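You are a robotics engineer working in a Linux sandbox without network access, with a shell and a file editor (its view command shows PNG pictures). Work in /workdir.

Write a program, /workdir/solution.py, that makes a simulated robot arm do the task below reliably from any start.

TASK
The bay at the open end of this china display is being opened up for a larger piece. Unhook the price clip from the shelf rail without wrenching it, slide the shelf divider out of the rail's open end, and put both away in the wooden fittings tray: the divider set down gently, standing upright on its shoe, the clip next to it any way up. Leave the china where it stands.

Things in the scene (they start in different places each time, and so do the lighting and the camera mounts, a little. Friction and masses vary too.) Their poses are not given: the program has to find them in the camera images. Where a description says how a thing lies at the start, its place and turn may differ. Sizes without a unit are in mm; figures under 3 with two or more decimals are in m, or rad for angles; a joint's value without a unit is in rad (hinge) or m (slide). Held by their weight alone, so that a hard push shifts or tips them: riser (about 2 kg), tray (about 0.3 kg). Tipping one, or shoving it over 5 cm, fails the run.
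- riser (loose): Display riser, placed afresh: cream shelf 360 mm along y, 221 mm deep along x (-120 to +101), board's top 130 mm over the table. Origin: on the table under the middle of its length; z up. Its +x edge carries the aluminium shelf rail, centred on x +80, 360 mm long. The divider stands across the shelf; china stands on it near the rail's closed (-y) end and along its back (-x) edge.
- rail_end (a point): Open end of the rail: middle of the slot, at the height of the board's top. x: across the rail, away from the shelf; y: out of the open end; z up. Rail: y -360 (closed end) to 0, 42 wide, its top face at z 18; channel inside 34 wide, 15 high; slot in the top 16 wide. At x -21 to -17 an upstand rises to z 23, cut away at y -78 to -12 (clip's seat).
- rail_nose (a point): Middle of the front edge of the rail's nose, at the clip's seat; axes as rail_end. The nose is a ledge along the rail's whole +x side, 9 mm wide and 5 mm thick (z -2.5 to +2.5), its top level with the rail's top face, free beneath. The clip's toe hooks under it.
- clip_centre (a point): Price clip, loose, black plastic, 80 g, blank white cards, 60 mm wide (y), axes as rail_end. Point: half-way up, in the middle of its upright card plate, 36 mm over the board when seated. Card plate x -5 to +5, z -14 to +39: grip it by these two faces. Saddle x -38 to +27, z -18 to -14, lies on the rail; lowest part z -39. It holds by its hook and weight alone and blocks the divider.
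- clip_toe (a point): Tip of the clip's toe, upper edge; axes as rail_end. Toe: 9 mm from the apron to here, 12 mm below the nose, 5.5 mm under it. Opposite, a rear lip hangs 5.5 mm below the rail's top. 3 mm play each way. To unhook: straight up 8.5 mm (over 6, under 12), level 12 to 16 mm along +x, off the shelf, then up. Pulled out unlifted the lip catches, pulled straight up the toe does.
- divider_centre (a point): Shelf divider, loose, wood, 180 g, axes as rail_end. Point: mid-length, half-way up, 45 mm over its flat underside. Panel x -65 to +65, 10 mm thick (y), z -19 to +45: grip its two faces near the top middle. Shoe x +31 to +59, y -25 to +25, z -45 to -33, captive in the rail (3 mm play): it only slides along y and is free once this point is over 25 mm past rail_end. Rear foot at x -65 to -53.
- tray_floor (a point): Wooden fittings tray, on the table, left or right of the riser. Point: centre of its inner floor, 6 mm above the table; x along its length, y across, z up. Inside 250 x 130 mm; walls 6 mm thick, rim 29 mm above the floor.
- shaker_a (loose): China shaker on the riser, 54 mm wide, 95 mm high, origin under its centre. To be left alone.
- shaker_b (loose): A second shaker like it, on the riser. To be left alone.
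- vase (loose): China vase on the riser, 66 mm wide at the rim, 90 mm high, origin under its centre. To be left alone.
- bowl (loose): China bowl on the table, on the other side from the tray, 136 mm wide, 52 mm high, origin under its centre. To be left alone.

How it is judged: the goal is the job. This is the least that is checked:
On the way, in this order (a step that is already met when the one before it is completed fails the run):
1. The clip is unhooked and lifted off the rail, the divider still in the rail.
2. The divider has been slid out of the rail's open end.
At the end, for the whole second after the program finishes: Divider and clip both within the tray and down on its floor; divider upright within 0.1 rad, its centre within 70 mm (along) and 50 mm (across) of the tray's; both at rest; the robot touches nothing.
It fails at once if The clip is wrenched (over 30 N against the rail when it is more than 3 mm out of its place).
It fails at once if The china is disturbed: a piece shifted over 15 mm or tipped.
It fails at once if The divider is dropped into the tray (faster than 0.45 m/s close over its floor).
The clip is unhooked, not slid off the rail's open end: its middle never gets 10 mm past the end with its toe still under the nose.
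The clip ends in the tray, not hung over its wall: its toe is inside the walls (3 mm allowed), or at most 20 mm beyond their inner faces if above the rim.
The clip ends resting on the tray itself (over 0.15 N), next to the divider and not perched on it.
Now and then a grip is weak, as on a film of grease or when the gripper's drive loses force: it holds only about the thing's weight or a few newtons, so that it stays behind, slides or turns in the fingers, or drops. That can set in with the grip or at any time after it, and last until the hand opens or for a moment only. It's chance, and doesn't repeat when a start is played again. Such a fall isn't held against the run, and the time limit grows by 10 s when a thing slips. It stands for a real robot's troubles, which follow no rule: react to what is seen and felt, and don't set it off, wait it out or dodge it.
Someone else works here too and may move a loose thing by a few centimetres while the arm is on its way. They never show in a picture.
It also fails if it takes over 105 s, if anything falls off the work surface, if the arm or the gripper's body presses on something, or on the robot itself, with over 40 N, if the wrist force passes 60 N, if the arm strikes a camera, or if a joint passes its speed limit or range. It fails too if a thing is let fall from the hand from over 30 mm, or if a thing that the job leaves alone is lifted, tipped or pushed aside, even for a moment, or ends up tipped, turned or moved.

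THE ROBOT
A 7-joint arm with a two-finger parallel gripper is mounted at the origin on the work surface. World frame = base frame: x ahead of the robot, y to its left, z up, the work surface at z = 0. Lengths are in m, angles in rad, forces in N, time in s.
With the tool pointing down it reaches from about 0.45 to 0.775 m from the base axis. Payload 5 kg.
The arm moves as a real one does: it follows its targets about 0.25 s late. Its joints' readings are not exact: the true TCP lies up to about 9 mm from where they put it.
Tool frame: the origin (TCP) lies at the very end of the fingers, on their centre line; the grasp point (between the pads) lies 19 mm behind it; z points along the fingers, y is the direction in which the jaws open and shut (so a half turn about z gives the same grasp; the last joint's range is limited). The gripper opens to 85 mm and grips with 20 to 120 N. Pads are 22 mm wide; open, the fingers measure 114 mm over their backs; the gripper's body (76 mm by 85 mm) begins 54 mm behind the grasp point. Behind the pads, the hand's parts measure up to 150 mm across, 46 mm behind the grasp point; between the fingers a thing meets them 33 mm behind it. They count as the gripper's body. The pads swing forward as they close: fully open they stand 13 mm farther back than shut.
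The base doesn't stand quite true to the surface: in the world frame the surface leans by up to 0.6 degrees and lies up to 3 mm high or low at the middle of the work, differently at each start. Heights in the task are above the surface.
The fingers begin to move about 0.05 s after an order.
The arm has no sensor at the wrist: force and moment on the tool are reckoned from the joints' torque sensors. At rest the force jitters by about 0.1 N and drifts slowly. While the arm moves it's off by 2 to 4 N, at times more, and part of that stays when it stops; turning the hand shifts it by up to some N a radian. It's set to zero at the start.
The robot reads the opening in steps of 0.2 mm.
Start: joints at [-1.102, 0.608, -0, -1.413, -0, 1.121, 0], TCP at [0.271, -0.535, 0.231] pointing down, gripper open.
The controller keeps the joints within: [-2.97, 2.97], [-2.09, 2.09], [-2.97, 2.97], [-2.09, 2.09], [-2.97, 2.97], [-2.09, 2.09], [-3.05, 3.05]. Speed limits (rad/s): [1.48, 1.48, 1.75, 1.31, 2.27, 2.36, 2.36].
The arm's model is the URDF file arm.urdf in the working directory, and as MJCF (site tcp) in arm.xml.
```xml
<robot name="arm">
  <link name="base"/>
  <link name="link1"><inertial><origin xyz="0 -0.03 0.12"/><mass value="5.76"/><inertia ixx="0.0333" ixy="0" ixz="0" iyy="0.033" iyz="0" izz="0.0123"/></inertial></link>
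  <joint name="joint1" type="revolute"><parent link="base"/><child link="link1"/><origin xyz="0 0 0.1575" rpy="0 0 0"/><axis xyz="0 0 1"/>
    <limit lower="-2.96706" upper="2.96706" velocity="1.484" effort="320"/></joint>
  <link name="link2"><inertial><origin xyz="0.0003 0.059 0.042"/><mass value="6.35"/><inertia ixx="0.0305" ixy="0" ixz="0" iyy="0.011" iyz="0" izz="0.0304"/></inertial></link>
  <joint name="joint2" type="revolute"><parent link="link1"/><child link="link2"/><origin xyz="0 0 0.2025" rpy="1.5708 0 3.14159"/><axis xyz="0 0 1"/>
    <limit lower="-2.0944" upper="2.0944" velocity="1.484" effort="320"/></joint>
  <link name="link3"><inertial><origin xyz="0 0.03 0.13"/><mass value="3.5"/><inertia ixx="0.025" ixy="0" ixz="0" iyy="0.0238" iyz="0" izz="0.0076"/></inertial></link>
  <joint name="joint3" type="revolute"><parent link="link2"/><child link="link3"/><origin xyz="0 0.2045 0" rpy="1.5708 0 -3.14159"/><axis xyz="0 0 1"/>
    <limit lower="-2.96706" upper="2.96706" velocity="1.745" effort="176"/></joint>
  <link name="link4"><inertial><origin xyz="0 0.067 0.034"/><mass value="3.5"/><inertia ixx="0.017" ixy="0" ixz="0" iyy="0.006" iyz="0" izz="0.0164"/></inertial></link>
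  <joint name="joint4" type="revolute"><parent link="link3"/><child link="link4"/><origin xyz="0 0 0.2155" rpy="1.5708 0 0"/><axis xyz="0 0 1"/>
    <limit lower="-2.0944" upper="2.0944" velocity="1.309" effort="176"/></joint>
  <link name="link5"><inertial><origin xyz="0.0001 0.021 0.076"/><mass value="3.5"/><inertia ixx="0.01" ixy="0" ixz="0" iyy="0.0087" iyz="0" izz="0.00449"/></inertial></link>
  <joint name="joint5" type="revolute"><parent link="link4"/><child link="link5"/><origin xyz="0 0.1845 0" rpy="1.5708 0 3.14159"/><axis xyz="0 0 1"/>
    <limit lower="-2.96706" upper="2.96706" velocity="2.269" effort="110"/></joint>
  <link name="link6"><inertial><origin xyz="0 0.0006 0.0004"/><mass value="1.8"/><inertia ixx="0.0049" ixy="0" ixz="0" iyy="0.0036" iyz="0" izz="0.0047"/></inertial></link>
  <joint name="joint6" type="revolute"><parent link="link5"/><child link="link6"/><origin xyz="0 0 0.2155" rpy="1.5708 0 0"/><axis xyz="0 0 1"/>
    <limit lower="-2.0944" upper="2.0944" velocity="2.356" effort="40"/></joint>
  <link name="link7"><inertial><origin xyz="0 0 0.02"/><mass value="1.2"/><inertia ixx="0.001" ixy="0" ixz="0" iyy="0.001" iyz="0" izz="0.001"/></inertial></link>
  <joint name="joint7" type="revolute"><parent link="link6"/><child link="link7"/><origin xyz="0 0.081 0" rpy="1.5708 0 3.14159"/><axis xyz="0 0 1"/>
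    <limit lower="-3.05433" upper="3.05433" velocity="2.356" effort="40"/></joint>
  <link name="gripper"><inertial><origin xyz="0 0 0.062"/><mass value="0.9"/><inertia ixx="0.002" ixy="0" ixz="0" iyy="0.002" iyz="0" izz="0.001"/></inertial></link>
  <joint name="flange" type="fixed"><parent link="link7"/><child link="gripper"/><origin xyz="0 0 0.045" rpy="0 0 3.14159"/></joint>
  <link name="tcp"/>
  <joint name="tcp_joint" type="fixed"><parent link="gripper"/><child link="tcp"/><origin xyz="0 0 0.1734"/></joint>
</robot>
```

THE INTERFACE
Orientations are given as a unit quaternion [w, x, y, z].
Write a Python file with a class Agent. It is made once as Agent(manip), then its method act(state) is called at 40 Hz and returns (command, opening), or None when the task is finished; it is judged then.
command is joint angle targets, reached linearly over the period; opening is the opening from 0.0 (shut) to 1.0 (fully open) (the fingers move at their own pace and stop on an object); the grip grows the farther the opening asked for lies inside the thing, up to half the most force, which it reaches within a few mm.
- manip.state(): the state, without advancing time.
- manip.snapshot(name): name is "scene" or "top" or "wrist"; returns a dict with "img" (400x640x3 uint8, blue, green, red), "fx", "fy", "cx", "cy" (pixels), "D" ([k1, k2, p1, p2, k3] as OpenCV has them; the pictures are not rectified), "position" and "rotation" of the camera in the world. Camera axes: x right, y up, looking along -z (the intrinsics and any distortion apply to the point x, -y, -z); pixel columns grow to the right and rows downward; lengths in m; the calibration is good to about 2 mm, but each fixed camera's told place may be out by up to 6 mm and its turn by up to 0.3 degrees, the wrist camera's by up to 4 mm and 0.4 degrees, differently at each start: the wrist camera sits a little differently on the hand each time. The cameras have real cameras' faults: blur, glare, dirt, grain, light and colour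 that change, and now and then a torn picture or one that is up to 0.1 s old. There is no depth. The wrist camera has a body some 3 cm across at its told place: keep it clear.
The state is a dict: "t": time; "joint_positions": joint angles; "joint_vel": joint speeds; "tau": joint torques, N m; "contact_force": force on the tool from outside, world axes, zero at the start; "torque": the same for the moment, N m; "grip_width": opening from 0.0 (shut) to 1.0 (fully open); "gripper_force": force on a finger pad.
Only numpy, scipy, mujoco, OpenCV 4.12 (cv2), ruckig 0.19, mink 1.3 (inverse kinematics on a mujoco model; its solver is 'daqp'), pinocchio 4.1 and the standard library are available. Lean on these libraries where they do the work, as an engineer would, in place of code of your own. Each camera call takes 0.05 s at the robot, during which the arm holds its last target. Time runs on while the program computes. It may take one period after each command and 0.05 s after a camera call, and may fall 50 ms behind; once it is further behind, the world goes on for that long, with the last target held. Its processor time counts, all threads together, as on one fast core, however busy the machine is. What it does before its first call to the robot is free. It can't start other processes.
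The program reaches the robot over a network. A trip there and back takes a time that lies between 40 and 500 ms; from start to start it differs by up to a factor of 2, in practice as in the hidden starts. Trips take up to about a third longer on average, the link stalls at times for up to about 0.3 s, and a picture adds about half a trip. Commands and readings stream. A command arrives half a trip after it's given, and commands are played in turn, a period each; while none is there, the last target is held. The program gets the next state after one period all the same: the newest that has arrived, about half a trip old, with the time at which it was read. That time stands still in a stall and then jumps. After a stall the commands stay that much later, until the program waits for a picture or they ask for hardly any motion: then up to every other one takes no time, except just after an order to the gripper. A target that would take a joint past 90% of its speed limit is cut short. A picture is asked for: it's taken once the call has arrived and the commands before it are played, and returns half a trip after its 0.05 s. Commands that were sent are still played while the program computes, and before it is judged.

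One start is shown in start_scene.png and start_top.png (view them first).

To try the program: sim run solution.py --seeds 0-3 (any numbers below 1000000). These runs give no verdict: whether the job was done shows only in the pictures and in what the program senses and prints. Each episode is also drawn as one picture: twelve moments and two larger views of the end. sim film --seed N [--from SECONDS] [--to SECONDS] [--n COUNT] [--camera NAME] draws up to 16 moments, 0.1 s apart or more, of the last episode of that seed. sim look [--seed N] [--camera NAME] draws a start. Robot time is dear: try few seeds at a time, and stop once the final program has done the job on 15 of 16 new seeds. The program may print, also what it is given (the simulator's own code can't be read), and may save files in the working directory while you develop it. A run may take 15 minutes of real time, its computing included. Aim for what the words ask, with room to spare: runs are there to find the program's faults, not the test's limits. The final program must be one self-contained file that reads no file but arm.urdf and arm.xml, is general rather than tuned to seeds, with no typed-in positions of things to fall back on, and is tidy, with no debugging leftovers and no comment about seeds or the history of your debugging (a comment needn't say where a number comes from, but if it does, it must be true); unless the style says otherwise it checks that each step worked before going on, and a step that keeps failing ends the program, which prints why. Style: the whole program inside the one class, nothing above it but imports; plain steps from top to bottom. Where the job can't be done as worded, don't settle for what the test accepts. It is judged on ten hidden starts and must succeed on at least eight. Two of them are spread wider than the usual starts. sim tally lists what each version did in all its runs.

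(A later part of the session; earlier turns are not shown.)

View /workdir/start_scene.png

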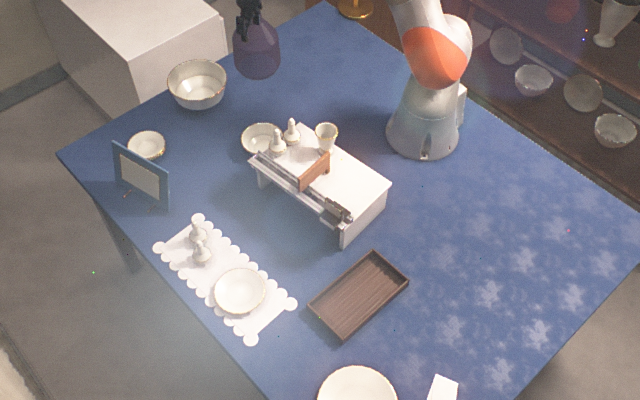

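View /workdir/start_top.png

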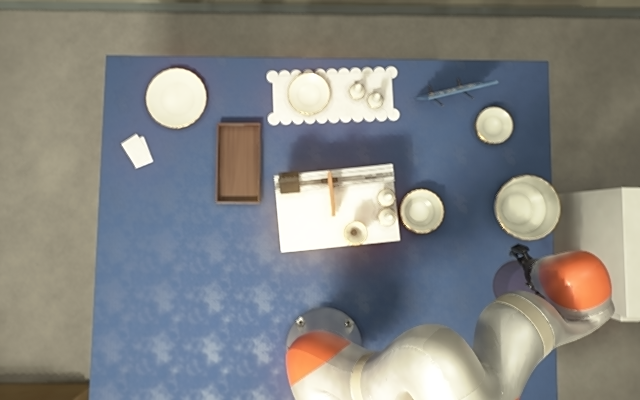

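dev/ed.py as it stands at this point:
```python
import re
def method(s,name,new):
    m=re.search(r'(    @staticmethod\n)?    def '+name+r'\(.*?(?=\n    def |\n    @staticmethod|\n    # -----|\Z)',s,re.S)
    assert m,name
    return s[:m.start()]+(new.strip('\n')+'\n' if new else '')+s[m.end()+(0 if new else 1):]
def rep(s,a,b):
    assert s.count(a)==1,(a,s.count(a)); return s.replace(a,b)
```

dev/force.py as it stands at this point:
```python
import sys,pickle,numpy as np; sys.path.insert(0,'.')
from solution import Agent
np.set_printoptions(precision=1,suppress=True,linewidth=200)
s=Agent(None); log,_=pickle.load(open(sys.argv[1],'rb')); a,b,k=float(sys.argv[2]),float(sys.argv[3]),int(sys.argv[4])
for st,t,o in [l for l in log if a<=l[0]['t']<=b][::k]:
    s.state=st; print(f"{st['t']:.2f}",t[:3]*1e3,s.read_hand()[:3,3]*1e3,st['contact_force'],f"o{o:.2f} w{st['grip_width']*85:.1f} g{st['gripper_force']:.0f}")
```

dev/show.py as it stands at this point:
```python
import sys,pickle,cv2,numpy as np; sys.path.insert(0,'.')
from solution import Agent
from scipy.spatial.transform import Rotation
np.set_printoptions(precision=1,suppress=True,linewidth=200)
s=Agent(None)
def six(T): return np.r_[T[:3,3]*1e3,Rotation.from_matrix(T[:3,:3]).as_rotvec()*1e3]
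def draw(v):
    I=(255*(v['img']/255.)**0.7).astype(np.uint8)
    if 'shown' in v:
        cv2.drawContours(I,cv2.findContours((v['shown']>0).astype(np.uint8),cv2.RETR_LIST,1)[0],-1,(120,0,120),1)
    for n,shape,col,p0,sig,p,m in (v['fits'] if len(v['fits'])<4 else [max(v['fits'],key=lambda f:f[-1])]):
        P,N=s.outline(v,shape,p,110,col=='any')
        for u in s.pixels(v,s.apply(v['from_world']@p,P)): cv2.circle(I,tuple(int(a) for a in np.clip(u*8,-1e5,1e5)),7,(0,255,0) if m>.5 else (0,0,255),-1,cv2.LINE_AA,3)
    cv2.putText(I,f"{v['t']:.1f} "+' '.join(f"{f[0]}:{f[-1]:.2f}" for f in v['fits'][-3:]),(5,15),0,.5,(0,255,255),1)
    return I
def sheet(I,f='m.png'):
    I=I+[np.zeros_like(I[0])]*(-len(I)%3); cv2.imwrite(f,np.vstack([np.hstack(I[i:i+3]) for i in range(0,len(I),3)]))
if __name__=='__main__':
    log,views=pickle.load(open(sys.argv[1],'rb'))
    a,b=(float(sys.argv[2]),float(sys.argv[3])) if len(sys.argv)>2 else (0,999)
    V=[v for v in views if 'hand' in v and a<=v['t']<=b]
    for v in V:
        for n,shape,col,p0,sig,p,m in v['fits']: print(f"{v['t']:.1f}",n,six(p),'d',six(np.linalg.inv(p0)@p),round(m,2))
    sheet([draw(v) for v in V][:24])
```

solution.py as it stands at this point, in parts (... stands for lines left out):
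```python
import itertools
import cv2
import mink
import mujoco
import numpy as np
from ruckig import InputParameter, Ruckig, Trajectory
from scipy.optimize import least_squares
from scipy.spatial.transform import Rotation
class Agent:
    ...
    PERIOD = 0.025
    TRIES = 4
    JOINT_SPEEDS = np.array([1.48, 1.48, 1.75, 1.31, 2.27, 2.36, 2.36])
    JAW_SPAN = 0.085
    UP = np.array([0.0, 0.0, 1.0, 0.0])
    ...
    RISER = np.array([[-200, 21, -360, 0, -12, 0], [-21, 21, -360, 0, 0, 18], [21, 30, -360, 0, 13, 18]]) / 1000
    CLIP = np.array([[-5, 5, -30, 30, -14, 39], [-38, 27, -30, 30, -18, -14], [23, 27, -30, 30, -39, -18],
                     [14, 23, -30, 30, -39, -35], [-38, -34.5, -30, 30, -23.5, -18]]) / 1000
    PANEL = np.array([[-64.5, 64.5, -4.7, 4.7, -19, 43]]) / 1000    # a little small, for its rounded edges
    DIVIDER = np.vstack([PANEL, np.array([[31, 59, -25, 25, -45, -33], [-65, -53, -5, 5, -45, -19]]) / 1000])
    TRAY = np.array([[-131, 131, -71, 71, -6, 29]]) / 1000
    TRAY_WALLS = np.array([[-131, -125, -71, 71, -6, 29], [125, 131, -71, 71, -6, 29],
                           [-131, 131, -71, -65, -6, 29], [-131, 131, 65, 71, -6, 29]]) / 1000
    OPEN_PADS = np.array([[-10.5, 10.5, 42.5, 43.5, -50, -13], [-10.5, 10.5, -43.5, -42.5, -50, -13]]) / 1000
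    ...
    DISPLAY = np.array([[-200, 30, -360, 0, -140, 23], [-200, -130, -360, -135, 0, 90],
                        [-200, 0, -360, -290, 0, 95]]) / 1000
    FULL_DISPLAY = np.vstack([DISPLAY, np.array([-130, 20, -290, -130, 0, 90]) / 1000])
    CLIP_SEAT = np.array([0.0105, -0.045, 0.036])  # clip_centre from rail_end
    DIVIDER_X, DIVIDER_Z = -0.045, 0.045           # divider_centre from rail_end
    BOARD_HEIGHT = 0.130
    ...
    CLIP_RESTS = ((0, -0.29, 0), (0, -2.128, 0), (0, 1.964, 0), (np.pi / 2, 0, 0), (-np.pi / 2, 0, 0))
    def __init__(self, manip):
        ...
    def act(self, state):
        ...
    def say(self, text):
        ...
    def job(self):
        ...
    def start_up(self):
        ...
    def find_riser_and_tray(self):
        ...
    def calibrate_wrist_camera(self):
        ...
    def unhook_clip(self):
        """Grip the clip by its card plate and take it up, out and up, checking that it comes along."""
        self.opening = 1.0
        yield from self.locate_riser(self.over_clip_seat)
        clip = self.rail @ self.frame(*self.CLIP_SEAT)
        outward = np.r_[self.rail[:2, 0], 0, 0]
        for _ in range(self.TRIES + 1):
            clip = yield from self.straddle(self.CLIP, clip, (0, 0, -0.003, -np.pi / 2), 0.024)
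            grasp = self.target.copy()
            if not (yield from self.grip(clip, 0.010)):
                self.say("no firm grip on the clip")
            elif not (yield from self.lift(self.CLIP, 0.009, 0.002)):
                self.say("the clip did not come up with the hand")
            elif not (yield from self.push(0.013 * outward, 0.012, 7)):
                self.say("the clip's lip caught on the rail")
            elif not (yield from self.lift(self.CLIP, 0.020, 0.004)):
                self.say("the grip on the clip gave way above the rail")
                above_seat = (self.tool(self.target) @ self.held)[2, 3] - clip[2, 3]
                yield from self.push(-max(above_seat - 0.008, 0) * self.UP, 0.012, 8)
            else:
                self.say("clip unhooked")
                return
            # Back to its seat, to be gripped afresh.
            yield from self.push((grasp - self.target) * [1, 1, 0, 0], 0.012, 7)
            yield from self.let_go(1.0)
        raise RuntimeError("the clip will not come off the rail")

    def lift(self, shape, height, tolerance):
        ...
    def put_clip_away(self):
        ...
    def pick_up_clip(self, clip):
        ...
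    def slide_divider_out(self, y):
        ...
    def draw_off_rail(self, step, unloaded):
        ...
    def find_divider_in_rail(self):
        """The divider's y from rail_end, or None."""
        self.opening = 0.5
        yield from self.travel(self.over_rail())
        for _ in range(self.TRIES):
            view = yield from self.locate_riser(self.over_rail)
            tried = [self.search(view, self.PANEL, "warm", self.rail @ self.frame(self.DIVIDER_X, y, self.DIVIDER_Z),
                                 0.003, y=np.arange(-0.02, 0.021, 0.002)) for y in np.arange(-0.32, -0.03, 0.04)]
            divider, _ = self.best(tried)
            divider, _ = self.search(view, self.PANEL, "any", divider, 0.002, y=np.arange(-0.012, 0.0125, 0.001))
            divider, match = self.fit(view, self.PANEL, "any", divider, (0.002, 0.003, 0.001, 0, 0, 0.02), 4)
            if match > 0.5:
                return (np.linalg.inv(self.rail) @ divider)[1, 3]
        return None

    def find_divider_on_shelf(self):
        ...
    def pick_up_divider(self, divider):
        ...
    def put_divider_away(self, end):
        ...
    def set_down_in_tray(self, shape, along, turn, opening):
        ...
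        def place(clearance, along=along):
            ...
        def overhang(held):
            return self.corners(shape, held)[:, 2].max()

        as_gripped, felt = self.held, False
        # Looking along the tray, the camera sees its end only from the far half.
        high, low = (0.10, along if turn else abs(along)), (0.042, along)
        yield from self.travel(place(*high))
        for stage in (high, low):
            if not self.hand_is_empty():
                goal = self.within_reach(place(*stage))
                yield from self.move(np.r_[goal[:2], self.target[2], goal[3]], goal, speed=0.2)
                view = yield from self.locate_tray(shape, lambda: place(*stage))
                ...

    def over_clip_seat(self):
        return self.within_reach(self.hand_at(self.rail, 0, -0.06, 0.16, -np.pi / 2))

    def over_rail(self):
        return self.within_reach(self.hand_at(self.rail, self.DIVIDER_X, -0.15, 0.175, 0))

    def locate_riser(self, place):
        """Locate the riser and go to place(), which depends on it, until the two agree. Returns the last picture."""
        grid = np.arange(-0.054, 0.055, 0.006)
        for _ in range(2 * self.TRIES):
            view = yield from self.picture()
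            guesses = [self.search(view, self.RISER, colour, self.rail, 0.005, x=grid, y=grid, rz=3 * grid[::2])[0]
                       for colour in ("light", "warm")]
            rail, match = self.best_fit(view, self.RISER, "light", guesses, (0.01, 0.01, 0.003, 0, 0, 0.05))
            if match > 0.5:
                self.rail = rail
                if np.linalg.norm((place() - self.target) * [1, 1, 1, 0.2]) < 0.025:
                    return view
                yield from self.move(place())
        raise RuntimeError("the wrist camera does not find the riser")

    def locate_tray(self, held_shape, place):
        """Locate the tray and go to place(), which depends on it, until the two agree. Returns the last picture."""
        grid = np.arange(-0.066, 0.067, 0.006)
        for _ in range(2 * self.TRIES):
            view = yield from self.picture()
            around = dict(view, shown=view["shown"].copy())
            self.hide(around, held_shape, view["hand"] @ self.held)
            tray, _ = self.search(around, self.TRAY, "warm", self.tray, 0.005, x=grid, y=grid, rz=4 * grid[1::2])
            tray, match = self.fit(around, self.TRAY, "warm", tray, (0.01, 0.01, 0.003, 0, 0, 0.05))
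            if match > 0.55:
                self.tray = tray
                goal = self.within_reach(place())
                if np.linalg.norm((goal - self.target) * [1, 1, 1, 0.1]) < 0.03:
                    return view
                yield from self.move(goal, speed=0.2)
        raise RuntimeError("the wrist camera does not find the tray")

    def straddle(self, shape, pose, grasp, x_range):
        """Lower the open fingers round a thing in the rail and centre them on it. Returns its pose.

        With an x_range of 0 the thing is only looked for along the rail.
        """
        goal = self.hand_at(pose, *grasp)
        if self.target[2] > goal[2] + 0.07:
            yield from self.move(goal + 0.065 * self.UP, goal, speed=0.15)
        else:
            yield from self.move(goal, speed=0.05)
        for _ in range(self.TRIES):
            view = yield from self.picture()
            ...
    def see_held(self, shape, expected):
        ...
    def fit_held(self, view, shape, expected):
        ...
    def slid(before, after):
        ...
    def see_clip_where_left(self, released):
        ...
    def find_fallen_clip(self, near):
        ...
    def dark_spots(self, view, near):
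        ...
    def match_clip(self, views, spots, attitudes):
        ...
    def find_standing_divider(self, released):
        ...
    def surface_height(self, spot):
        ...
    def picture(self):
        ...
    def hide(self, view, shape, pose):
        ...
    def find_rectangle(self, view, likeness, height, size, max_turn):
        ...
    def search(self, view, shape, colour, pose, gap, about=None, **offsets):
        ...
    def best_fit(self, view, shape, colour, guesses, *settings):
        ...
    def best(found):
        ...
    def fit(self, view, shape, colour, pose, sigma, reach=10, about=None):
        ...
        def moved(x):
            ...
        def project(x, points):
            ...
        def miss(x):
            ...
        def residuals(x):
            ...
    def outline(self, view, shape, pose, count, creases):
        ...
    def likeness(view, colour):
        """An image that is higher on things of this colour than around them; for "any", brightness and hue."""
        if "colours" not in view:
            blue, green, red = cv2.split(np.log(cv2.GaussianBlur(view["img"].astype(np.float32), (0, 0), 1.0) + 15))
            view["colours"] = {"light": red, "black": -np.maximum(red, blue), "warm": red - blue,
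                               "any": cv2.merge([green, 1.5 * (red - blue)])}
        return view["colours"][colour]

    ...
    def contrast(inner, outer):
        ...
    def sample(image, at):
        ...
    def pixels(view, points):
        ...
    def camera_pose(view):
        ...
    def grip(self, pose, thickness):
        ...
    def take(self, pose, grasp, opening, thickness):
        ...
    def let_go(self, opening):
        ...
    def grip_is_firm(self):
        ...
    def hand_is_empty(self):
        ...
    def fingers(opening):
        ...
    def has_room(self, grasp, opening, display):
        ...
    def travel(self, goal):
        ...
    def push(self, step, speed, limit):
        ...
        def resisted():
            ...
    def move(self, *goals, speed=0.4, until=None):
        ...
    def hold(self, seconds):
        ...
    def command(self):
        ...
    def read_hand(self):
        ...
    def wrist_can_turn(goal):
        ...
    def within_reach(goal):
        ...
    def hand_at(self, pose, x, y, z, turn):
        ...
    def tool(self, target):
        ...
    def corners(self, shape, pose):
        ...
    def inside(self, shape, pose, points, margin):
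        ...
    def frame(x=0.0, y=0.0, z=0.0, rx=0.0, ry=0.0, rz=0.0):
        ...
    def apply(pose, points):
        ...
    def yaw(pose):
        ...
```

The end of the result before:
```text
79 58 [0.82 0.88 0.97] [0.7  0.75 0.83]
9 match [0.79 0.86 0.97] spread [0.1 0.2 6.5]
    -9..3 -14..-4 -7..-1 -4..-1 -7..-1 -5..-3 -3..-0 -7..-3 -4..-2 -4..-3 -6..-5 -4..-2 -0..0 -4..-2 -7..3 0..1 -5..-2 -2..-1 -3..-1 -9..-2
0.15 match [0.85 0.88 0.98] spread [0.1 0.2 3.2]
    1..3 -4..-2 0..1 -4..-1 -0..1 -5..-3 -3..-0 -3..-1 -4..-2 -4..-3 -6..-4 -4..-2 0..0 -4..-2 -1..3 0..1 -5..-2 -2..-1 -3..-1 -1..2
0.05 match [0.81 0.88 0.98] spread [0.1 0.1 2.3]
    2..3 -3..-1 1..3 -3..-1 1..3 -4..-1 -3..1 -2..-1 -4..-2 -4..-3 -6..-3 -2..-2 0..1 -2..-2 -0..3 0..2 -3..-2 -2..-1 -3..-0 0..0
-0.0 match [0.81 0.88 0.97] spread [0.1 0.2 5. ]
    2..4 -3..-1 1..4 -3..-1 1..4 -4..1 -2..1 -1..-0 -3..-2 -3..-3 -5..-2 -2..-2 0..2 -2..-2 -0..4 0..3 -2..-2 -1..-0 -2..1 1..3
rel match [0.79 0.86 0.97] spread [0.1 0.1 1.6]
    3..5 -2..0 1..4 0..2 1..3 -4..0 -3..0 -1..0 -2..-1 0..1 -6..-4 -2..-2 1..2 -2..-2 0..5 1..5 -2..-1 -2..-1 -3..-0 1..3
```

```bash
cd /workdir; python3 - <<'E'
import sys; sys.path.insert(0,'dev')
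from ed import *
s=open('solution.py').read()
s=method(s,'locate_riser','''
    def locate_riser(self, place):
        """Locate the riser and go to place(), which depends on it, until the two agree. Returns the last picture."""
        grid = np.arange(-0.054, 0.055, 0.006)
        for _ in range(2 * self.TRIES):
            view = yield from self.picture()
            guesses = [self.search(view, self.RISER, colour, self.rail, 0.005, x=grid, y=grid, rz=3 * grid[::2])[0]
                       for colour in ("light", "warm")]
            rail, match = self.best_fit(view, self.RISER, "light", guesses, (0.01, 0.01, 0.003, 0, 0, 0.05), 12)
            if match < 0.5:
                yield from self.back_off()
                continue
            self.rail = rail
            if np.linalg.norm((place() - self.target) * [1, 1, 0, 0.2]) < 0.025:
                return view
            yield from self.move(place())
        raise RuntimeError("the wrist camera does not find the riser")
''')
s=method(s,'locate_tray','''
    def locate_tray(self, held_shape, place):
        """Locate the tray and go to place(), which depends on it, until the two agree. Returns the last picture."""
        grid = np.arange(-0.066, 0.067, 0.006)
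        for _ in range(2 * self.TRIES):
            view = yield from self.picture()
            around = dict(view, shown=view["shown"].copy())
            self.hide(around, held_shape, view["hand"] @ self.held)
            tray, _ = self.search(around, self.TRAY, "wood", self.tray, 0.005, x=grid, y=grid, rz=4 * grid[1::2])
            tray, match = self.fit(around, self.TRAY, "wood", tray, (0.01, 0.01, 0.003, 0, 0, 0.05), 24)
            if match < 0.55:
                yield from self.back_off()
                continue
            self.tray = tray
            goal = self.within_reach(place())
            if np.linalg.norm((goal - self.target) * [1, 1, 0, 0.1]) < 0.03:
                return view
            yield from self.move(goal, speed=0.2)
        raise RuntimeError("the wrist camera does not find the tray")

    def back_off(self):
        """Rise a little, for a wider and different view."""
        yield from self.move(self.within_reach(self.target + 0.012 * self.UP), speed=0.1)
''')
s=rep(s,'''"warm": red - blue,
                               "any"''','''"warm": red - blue,
                               "wood": np.minimum(red - blue, 0.15),    # the same on the tray's rim and walls
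                               "any"''')
open('solution.py','w').write(s)
E
cat solution.py dev/shim.py > dev/run.py; sim run dev/run.py --seeds 202,203; sim tally | tail -4
```

```text
seed 202: ran (56.3 s, 3.76 s of it while the program computed)
  peaks (forces smoothed over 0.04 s; joint_speed as a share of its limit): {'wrist_N': 20.17, 'joint_speed': 0.75}
  printed:
     14.6 clip unhooked   [ -0.1 0.9]
     27.1 clip in the tray   [ rel z2.0 g7 Fmax20]
     40.1 divider out of the rail   [ 0.2]
     54.2 divider upright in the tray   [ rel z11.1 g7 Fmax6]
     54.2 done   []
    file data/r_1799224395_4192.pkl trip 0.13
seed 203: ran (56.33 s, 2.79 s of it while the program computed)
  peaks (forces smoothed over 0.04 s; joint_speed as a share of its limit): {'wrist_N': 29.62, 'joint_speed': 0.74}; upsets: ['tray was moved 23 mm at 18.7 s']
  printed:
     15.7 clip unhooked   [ -0.0 0.1]
     28.3 clip in the tray   [ rel z2.6 g7 Fmax20]
     41.6 divider out of the rail   [ 0.3]
     54.0 divider upright in the tray   [ rel z0.4 g6 Fmax34]
     54.0 done   []
    file data/r_1799224395_4308.pkl trip 0.17
seed 202 drawn, picture: /workdir/pics/film_44_202.png
seed 203 drawn, picture: /workdir/pics/film_44_203.png
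2 run
version 16, dev/run.py: 3 runs, on seeds 9,202,529; peak wrist force 19 N, highest fall 2 mm, largest shift of a thing to be left alone 0 mm
version 17, solution.py: 4 runs, on seeds 200-203; peak wrist force 29 N, highest fall 0 mm, largest shift of a thing to be left alone 0 mm
version 18, dev/run.py: 2 runs, on seeds 202-203; peak wrist force 30 N, highest fall 0 mm, largest shift of a thing to be left alone 0 mm
The program as it stands hasn't run.
```

```bash
cd /workdir; python3 dev/force.py data/r_1799224395_4192.pkl 46.5 53 6;python3 dev/force.py data/r_1799224395_4308.pkl 48 52.5 4;  python3 dev/show.py data/r_1799224395_4192.pkl 16 60 | grep -v RISER
```

View /workdir/m.png

```text
46.51 [457.4 248.   91.8] [456.2 248.   91.7] [-2.6 -1.5 -2. ] o0.00 w9.4 g58
47.04 [457.5 248.   91.8] [457.3 248.   91.7] [-3.2 -1.4 -2.4] o0.00 w9.4 g58
47.18 [465.1 248.   91.7] [457.3 248.   91.7] [-3.3 -1.6 -2.3] o0.00 w9.4 g58
47.33 [483.3 248.1  91.6] [457.5 248.   91.7] [-3.5 -1.6 -2.3] o0.00 w9.4 g58
47.49 [494.1 248.1  91.6] [461.8 248.   91.7] [-4.3 -0.6 -3.1] o0.00 w9.4 g58
47.64 [494.7 248.1  91.6] [474.1 248.2  91.6] [-4.4  0.4 -4.2] o0.00 w9.4 g58
47.79 [494.7 248.1  91.6] [486.4 248.2  91.5] [-3.9  0.5 -4.6] o0.00 w9.4 g58
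47.93 [494.7 248.1  91.6] [491.8 248.1  91.5] [-2.8  0.  -3.8] o0.00 w9.4 g58
48.08 [494.7 248.1  91.6] [493.7 248.1  91.5] [-4.   0.1 -4.2] o0.00 w9.4 g58
48.79 [493.7 248.1  91.2] [494.6 248.1  91.5] [-4.1 -0.  -4.4] o0.00 w9.4 g58
48.94 [484.4 248.1  88. ] [494.5 248.1  91.5] [-4.1 -0.3 -4.3] o0.00 w9.4 g58
49.08 [476.9 248.   85.4] [493.9 248.1  91.3] [-2.4 -0.4 -4.4] o0.00 w9.4 g58
49.24 [476.7 248.   85.3] [488.6 248.1  89.4] [-1.3 -0.9 -4.1] o0.00 w9.4 g58
49.39 [476.7 248.   85.3] [481.5 248.1  86.9] [-2.1 -0.5 -3.8] o0.00 w9.4 g58
49.54 [476.7 248.   85.3] [478.2 248.   85.8] [-0.2 -0.6 -4. ] o0.00 w9.4 g58
49.69 [476.7 248.   82.7] [477.  248.   85.3] [ 0.1 -0.7 -3.8] o0.00 w9.4 g58
49.84 [476.7 248.   77.4] [476.7 248.   85.2] [ 0.4 -0.5 -3.7] o0.00 w9.4 g58
49.99 [476.7 248.   72.2] [476.6 248.   83.8] [ 0.2 -0.2 -3.2] o0.00 w9.4 g58
50.14 [476.7 248.   66.9] [476.6 248.   80. ] [-1.5  0.4 -2.9] o0.00 w9.4 g58
50.29 [476.7 248.   61.7] [476.6 248.   75.2] [-1.5  0.9 -2.3] o0.00 w9.4 g58
50.43 [476.7 248.   60.3] [476.6 248.   70.4] [-0.7  0.7 -2.8] o0.00 w9.4 g58
50.58 [476.7 248.   60.3] [476.5 248.   65.3] [-2.1  0.6 -0.4] o0.00 w9.4 g59
50.74 [476.7 248.   60.3] [476.5 248.   61.9] [-3.   0.1 -0.8] o0.00 w9.4 g59
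50.88 [476.7 248.   60. ] [476.5 248.   60.7] [-3.6  0.3  0.3] o0.12 w9.4 g59
51.04 [476.7 248.   59.3] [476.5 248.   60.3] [-2.3  0.2 -1. ] o0.12 w9.7 g22
51.19 [476.7 248.   58.5] [476.5 248.   60.1] [-4.   0.1  1.8] o0.12 w9.9 g8
51.34 [476.5 248.   60.3] [476.5 248.   59.7] [-4.3 -0.1  3.7] o0.12 w9.9 g8
51.49 [476.5 248.   60.3] [476.5 248.   59.3] [-3.3  0.2  1.9] o0.12 w9.9 g8
51.63 [476.5 248.   60.3] [476.5 248.   59.8] [-1.2  0.5 -2.3] o0.12 w9.9 g7
51.79 [476.5 248.   60.3] [476.5 248.   60.1] [-1.3  0.1 -2.9] o0.16 w9.9 g7
51.93 [476.5 248.   60.3] [476.5 248.   60.2] [-1.4  0.1 -2.9] o0.28 w9.9 g5
52.09 [476.5 248.   60.3] [476.5 248.   60.3] [-1.4 -0.1 -0.6] o0.40 w19.5 g0
52.23 [476.5 248.   60.3] [476.5 248.   60.3] [-1.3 -0.  -0.4] o0.50 w29.0 g0
52.39 [476.5 248.   60.3] [476.5 248.   60.3] [-1.1 -0.1 -0.5] o0.50 w40.0 g0
52.54 [476.5 248.   60.8] [476.5 248.   60.3] [-1.3 -0.1 -0.5] o0.50 w42.5 g0
52.69 [476.5 248.   71.5] [476.5 248.   60.3] [-1.2  0.2 -0.6] o0.50 w42.5 g0
52.83 [476.5 248.  103.5] [476.5 248.   60.7] [-1.   0.2 -1.2] o0.50 w42.5 g0
52.98 [476.5 248.  146.4] [476.4 248.   66.4] [-1.6 -0.2 -3.2] o0.50 w42.5 g0
48.02 [406.  415.   62.7] [406.  414.9  74. ] [-0.5 -0.8 -0.7] o0.00 w9.4 g60
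48.12 [406.  415.   62.7] [406.  414.9  70.6] [-0.1 -1.3 -1. ] o0.00 w9.4 g60
48.22 [406.  415.   62.7] [406.  414.9  67.3] [ 0.7 -0.9 -1.4] o0.00 w9.4 g60
48.33 [406.  415.   62.7] [406.  414.9  64.8] [ 0.9 -0.  -1. ] o0.00 w9.4 g60
48.42 [406.  415.   62.7] [406.  414.9  63.7] [ 0.9 -0.1 -1.2] o0.12 w9.4 g60
48.52 [406.  415.   62.3] [406.  414.9  63.1] [ 0.2  0.  -1.2] o0.12 w9.4 g60
48.62 [406.  415.   61.8] [406.  414.9  62.9] [-0.  -0.  -0.9] o0.12 w9.4 g60
48.72 [406.  415.   61.3] [406.  414.9  62.7] [-0.4  0.1 -1.1] o0.12 w9.9 g7
48.82 [406.  415.   60.8] [406.  414.9  62.6] [-0.1 -0.2 -0.9] o0.12 w9.9 g7
48.92 [406.  415.   60.3] [406.  414.9  62.2] [-0.2 -0.1 -1. ] o0.12 w9.9 g7
49.02 [406.  415.   59.8] [406.  415.   61.8] [ 0.1 -0.4 -1.4] o0.12 w9.9 g7
49.12 [406.  415.   59.3] [406.  414.9  61.3] [-0.4 -0.2 -1.3] o0.12 w9.9 g7
49.23 [406.  415.   58.8] [406.  414.9  60.8] [-0.4 -0.6 -1.1] o0.12 w9.9 g7
49.33 [406.  415.   58.3] [406.  414.9  60.3] [-0.2  0.1 -1.1] o0.12 w9.9 g7
49.42 [406.  415.   57.8] [406.  414.9  59.9] [-0.3 -0.1 -1.2] o0.12 w9.9 g7
49.52 [406.  415.   57.3] [406.  414.9  59.4] [ 0.1 -0.2 -1.4] o0.12 w9.9 g7
49.62 [406.  415.   56.8] [406.  414.9  58.9] [ 0.  -0.3 -1.7] o0.12 w9.9 g7
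49.72 [406.  415.   56.3] [406.  414.9  58.4] [-0.3 -0.2 -2. ] o0.12 w9.9 g7
49.82 [406.  415.   55.8] [406.  414.9  57.9] [ 0.2 -0.6 -2.2] o0.12 w9.9 g7
49.92 [406.  415.   55.3] [406.  414.9  57.4] [ 0.  -0.8 -2.4] o0.12 w9.9 g7
50.02 [406.  415.   54.8] [406.  414.9  56.9] [ 0.2 -0.2 -2.6] o0.12 w9.9 g7
50.12 [406.  415.   54.3] [406.  414.9  56.4] [ 0.2 -0.4 -2.5] o0.12 w9.9 g7
50.23 [406.  415.   53.8] [406.  414.9  55.9] [ 0.3 -0.3 -1.9] o0.12 w9.9 g7
50.33 [406.  415.   53.3] [406.  414.9  55.3] [ 0.4 -0.5 -1.7] o0.12 w9.9 g7
50.42 [406.  415.   52.8] [406.  414.9  54.9] [ 0.3 -0.2 -2.2] o0.12 w9.9 g7
50.52 [406.  415.   52.3] [406.  414.9  54.4] [ 0.6 -0.5 -2. ] o0.12 w9.9 g7
50.62 [406.  415.   51.8] [406.  414.9  53.8] [ 0.4  0.2 -2. ] o0.12 w9.9 g7
50.72 [406.  415.   51.3] [406.  414.9  53.4] [ 0.6 -0.1 -1.9] o0.12 w9.9 g7
50.83 [406.  415.   50.8] [406.  414.9  52.8] [ 0.5 -0.  -1.7] o0.12 w9.9 g7
50.92 [406.  415.   50.3] [406.  414.9  52.3] [ 0.6  0.4 -1.7] o0.12 w9.9 g7
51.02 [406.  415.   49.8] [406.  414.9  51.9] [-0.5  0.2  1.6] o0.12 w9.9 g8
51.12 [406.  415.   52.1] [406.  415.1  51.7] [-3.3  0.2 15.5] o0.12 w9.9 g10
51.22 [406.  415.   52.1] [406.  415.3  51.5] [-6.2 -0.6 27.7] o0.12 w9.9 g15
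51.33 [406.  415.   52.1] [406.1 415.4  51.4] [-5.4 -1.  25. ] o0.12 w9.9 g15
51.42 [406.  415.   52.1] [406.  415.2  51.6] [-1.7 -0.1  7.9] o0.12 w9.9 g9
51.52 [406.  415.   52.1] [406.  415.   51.7] [ 0.5  0.6 -1.5] o0.12 w9.9 g6
51.62 [406.  415.   52.1] [405.9 414.9  51.8] [ 0.4  0.6 -2.3] o0.18 w9.9 g6
51.72 [406.  415.   52.1] [405.9 414.9  51.9] [ 0.4  0.7 -3. ] o0.26 w9.9 g6
51.83 [406.  415.   52.1] [405.9 414.9  52. ] [ 0.2  0.3 -0.6] o0.34 w12.0 g0
51.92 [406.  415.   52.1] [406.  415.   52.1] [ 0.4  0.5 -0.6] o0.42 w18.7 g0
52.02 [406.  415.   52.1] [406.  415.   52.1] [ 0.5  0.5 -0.8] o0.50 w25.6 g0
52.12 [406.  415.   52.1] [406.  415.   52.1] [ 0.6  0.5 -0.7] o0.50 w31.8 g0
52.22 [406.  415.   52.1] [406.  415.   52.1] [ 0.3  0.3 -0.7] o0.50 w38.5 g0
52.32 [406.  415.   52.2] [406.  415.   52.1] [ 0.4  0.5 -0.6] o0.50 w42.5 g0
52.42 [406.  415.   55.5] [406.  415.   52.1] [ 0.4  0.2 -0.8] o0.50 w42.5 g0
17.8 TRAY [462.3 231.5   0.5   0.    0.    2.5] d [-1.2 -2.  -5.5  0.   0.   1.3] 0.98
17.8 CLIP [538.8 254.8 144.4  -2.7   0.   49.9] d [-0.2 -0.5 -0.7 -2.7  0.   0.7] 0.78
17.8 CLIP [538.8 254.8 144.3  -3.4  -0.   49.6] d [-0.2 -0.1  3.2 21.6 -0.   0.4] 0.78
17.8 CLIP [538.8 254.7 144.5  -2.3   0.   50.5] d [-0.  -0.   0.1  0.5 -0.   0.6] 0.78
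19.7 TRAY [462.3 231.6   0.4   0.    0.    6.3] d [ 0.   0.1 -0.   0.   0.   3.7] 0.89
19.7 CLIP [538.7 249.3  80.4  -1.8   0.1   3.7] d [-0.1 -0.4 -1.2 -1.8  0.   1.2] 0.72
19.7 CLIP [538.6 249.2  80.4  -3.2   0.1   5.1] d [-0.1 -0.5  0.8 -3.2 -0.   2.5] 0.74
19.7 CLIP [538.6 249.2  80.4  -3.7   0.1   6.3] d [-0.  -0.1  0.  -1.9 -0.   2.6] 0.76
27.4 CLIP [533.8 248.8  39.   -0.    0.   77.1] d [ -1.   -1.2  -0.4   0.    0.  -49.1] 0.56
27.4 CLIP [ 529.   249.6   33.2    4.6 -289.9   31.4] d [-1.8 -0.6 -0.1  7.3 -0.  24.3] 0.6
30.6 PANEL [569.3 -75.5 168.6   0.    0.   48.9] d [ 0.1  0.2 -0.   0.   0.  -0.8] 0.92
32.7 PANEL [568.6 -75.4 167.6   0.    0.   48.8] d [-0.5  0.1 -1.   0.   0.  -0.8] 0.77
32.7 PANEL [568.6 -75.4 167.6   0.    0.   48.8] d [-0.5  0.1 -1.   0.   0.  -0.8] 0.77
36.7 PANEL [562.3  51.  170.6  -0.3  11.6  51.5] d [-0.5 -0.   1.1 -0.  11.4  1.8] 0.84
36.7 PANEL [562.3  51.  170.6  -0.3  11.6  51.5] d [-0.5 -0.   1.1  0.  11.4  1.8] 0.84
36.7 PANEL [562.3  51.  170.7  -0.3  11.   52.9] d [-0.  -0.   0.1 -0.  -0.6  1.4] 0.84
37.8 PANEL [562.3  51.  172.5  -0.3  11.   53.9] d [ 0.  -0.1 -0.2 -0.  -0.   1.1] 0.84
37.8 PANEL [562.3  51.  172.5  -0.3  10.2  54. ] d [-0.6 -0.1 -0.1  0.1 24.1  1.1] 0.84
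37.8 PANEL [562.3  51.  172.5  -0.3  10.6  54.9] d [ 0.  -0.   0.  -0.  -0.4  0.9] 0.84
42.7 TRAY [462.4 230.5  -0.7   0.    0.   -0.8] d [ 0.1 -1.2 -1.1  0.   0.  40.9] 0.93
42.7 DIVIDER [507.2 249.5 145.9  -0.1   6.1   7.8] d [-0.2 -0.1  0.4 -0.   5.9  1.5] 0.89
42.7 DIVIDER [507.2 249.5 146.   -0.1   6.    7.9] d [-0.2 -0.1 -3.5  0.   5.7  1.6] 0.9
42.7 DIVIDER [507.2 249.5 145.9  -0.1   5.6   8.8] d [-0.  -0.   0.  -0.  -0.5  1. ] 0.9
45.3 TRAY [499.2 230.2  -0.2   0.    0.    1.9] d [ 0.8 -0.3  0.5  0.   0.   2.7] 0.97
46.9 TRAY [536.4 230.2  -0.4   0.    0.    0.7] d [ 1.3 -0.1 -0.2  0.   0.  -1.2] 1.0
48.4 TRAY [518.5 230.3  -0.7   0.    0.    2.6] d [  0.    0.1  -0.3   0.    0.  -46.1] 0.86
48.4 DIVIDER [491.  248.   85.5  -0.1   9.2   1.1] d [-0.4 -0.1 -0.9 -0.   8.9  0.4] 0.86
48.4 DIVIDER [491.  248.   85.4  -0.1   9.9   1. ] d [  0.3  -0.1  -1.1  -0.  -15.4   0.3] 0.86
48.4 DIVIDER [491.  248.   85.4  -0.1   9.4   1.4] d [-0.  -0.  -0.1 -0.   0.2  0.4] 0.84
54.4 DIVIDER [475.  248.   48.5   0.    0.   -1.7] d [ 1.5  0.   4.3  0.   0.  -4.3] 0.69
```

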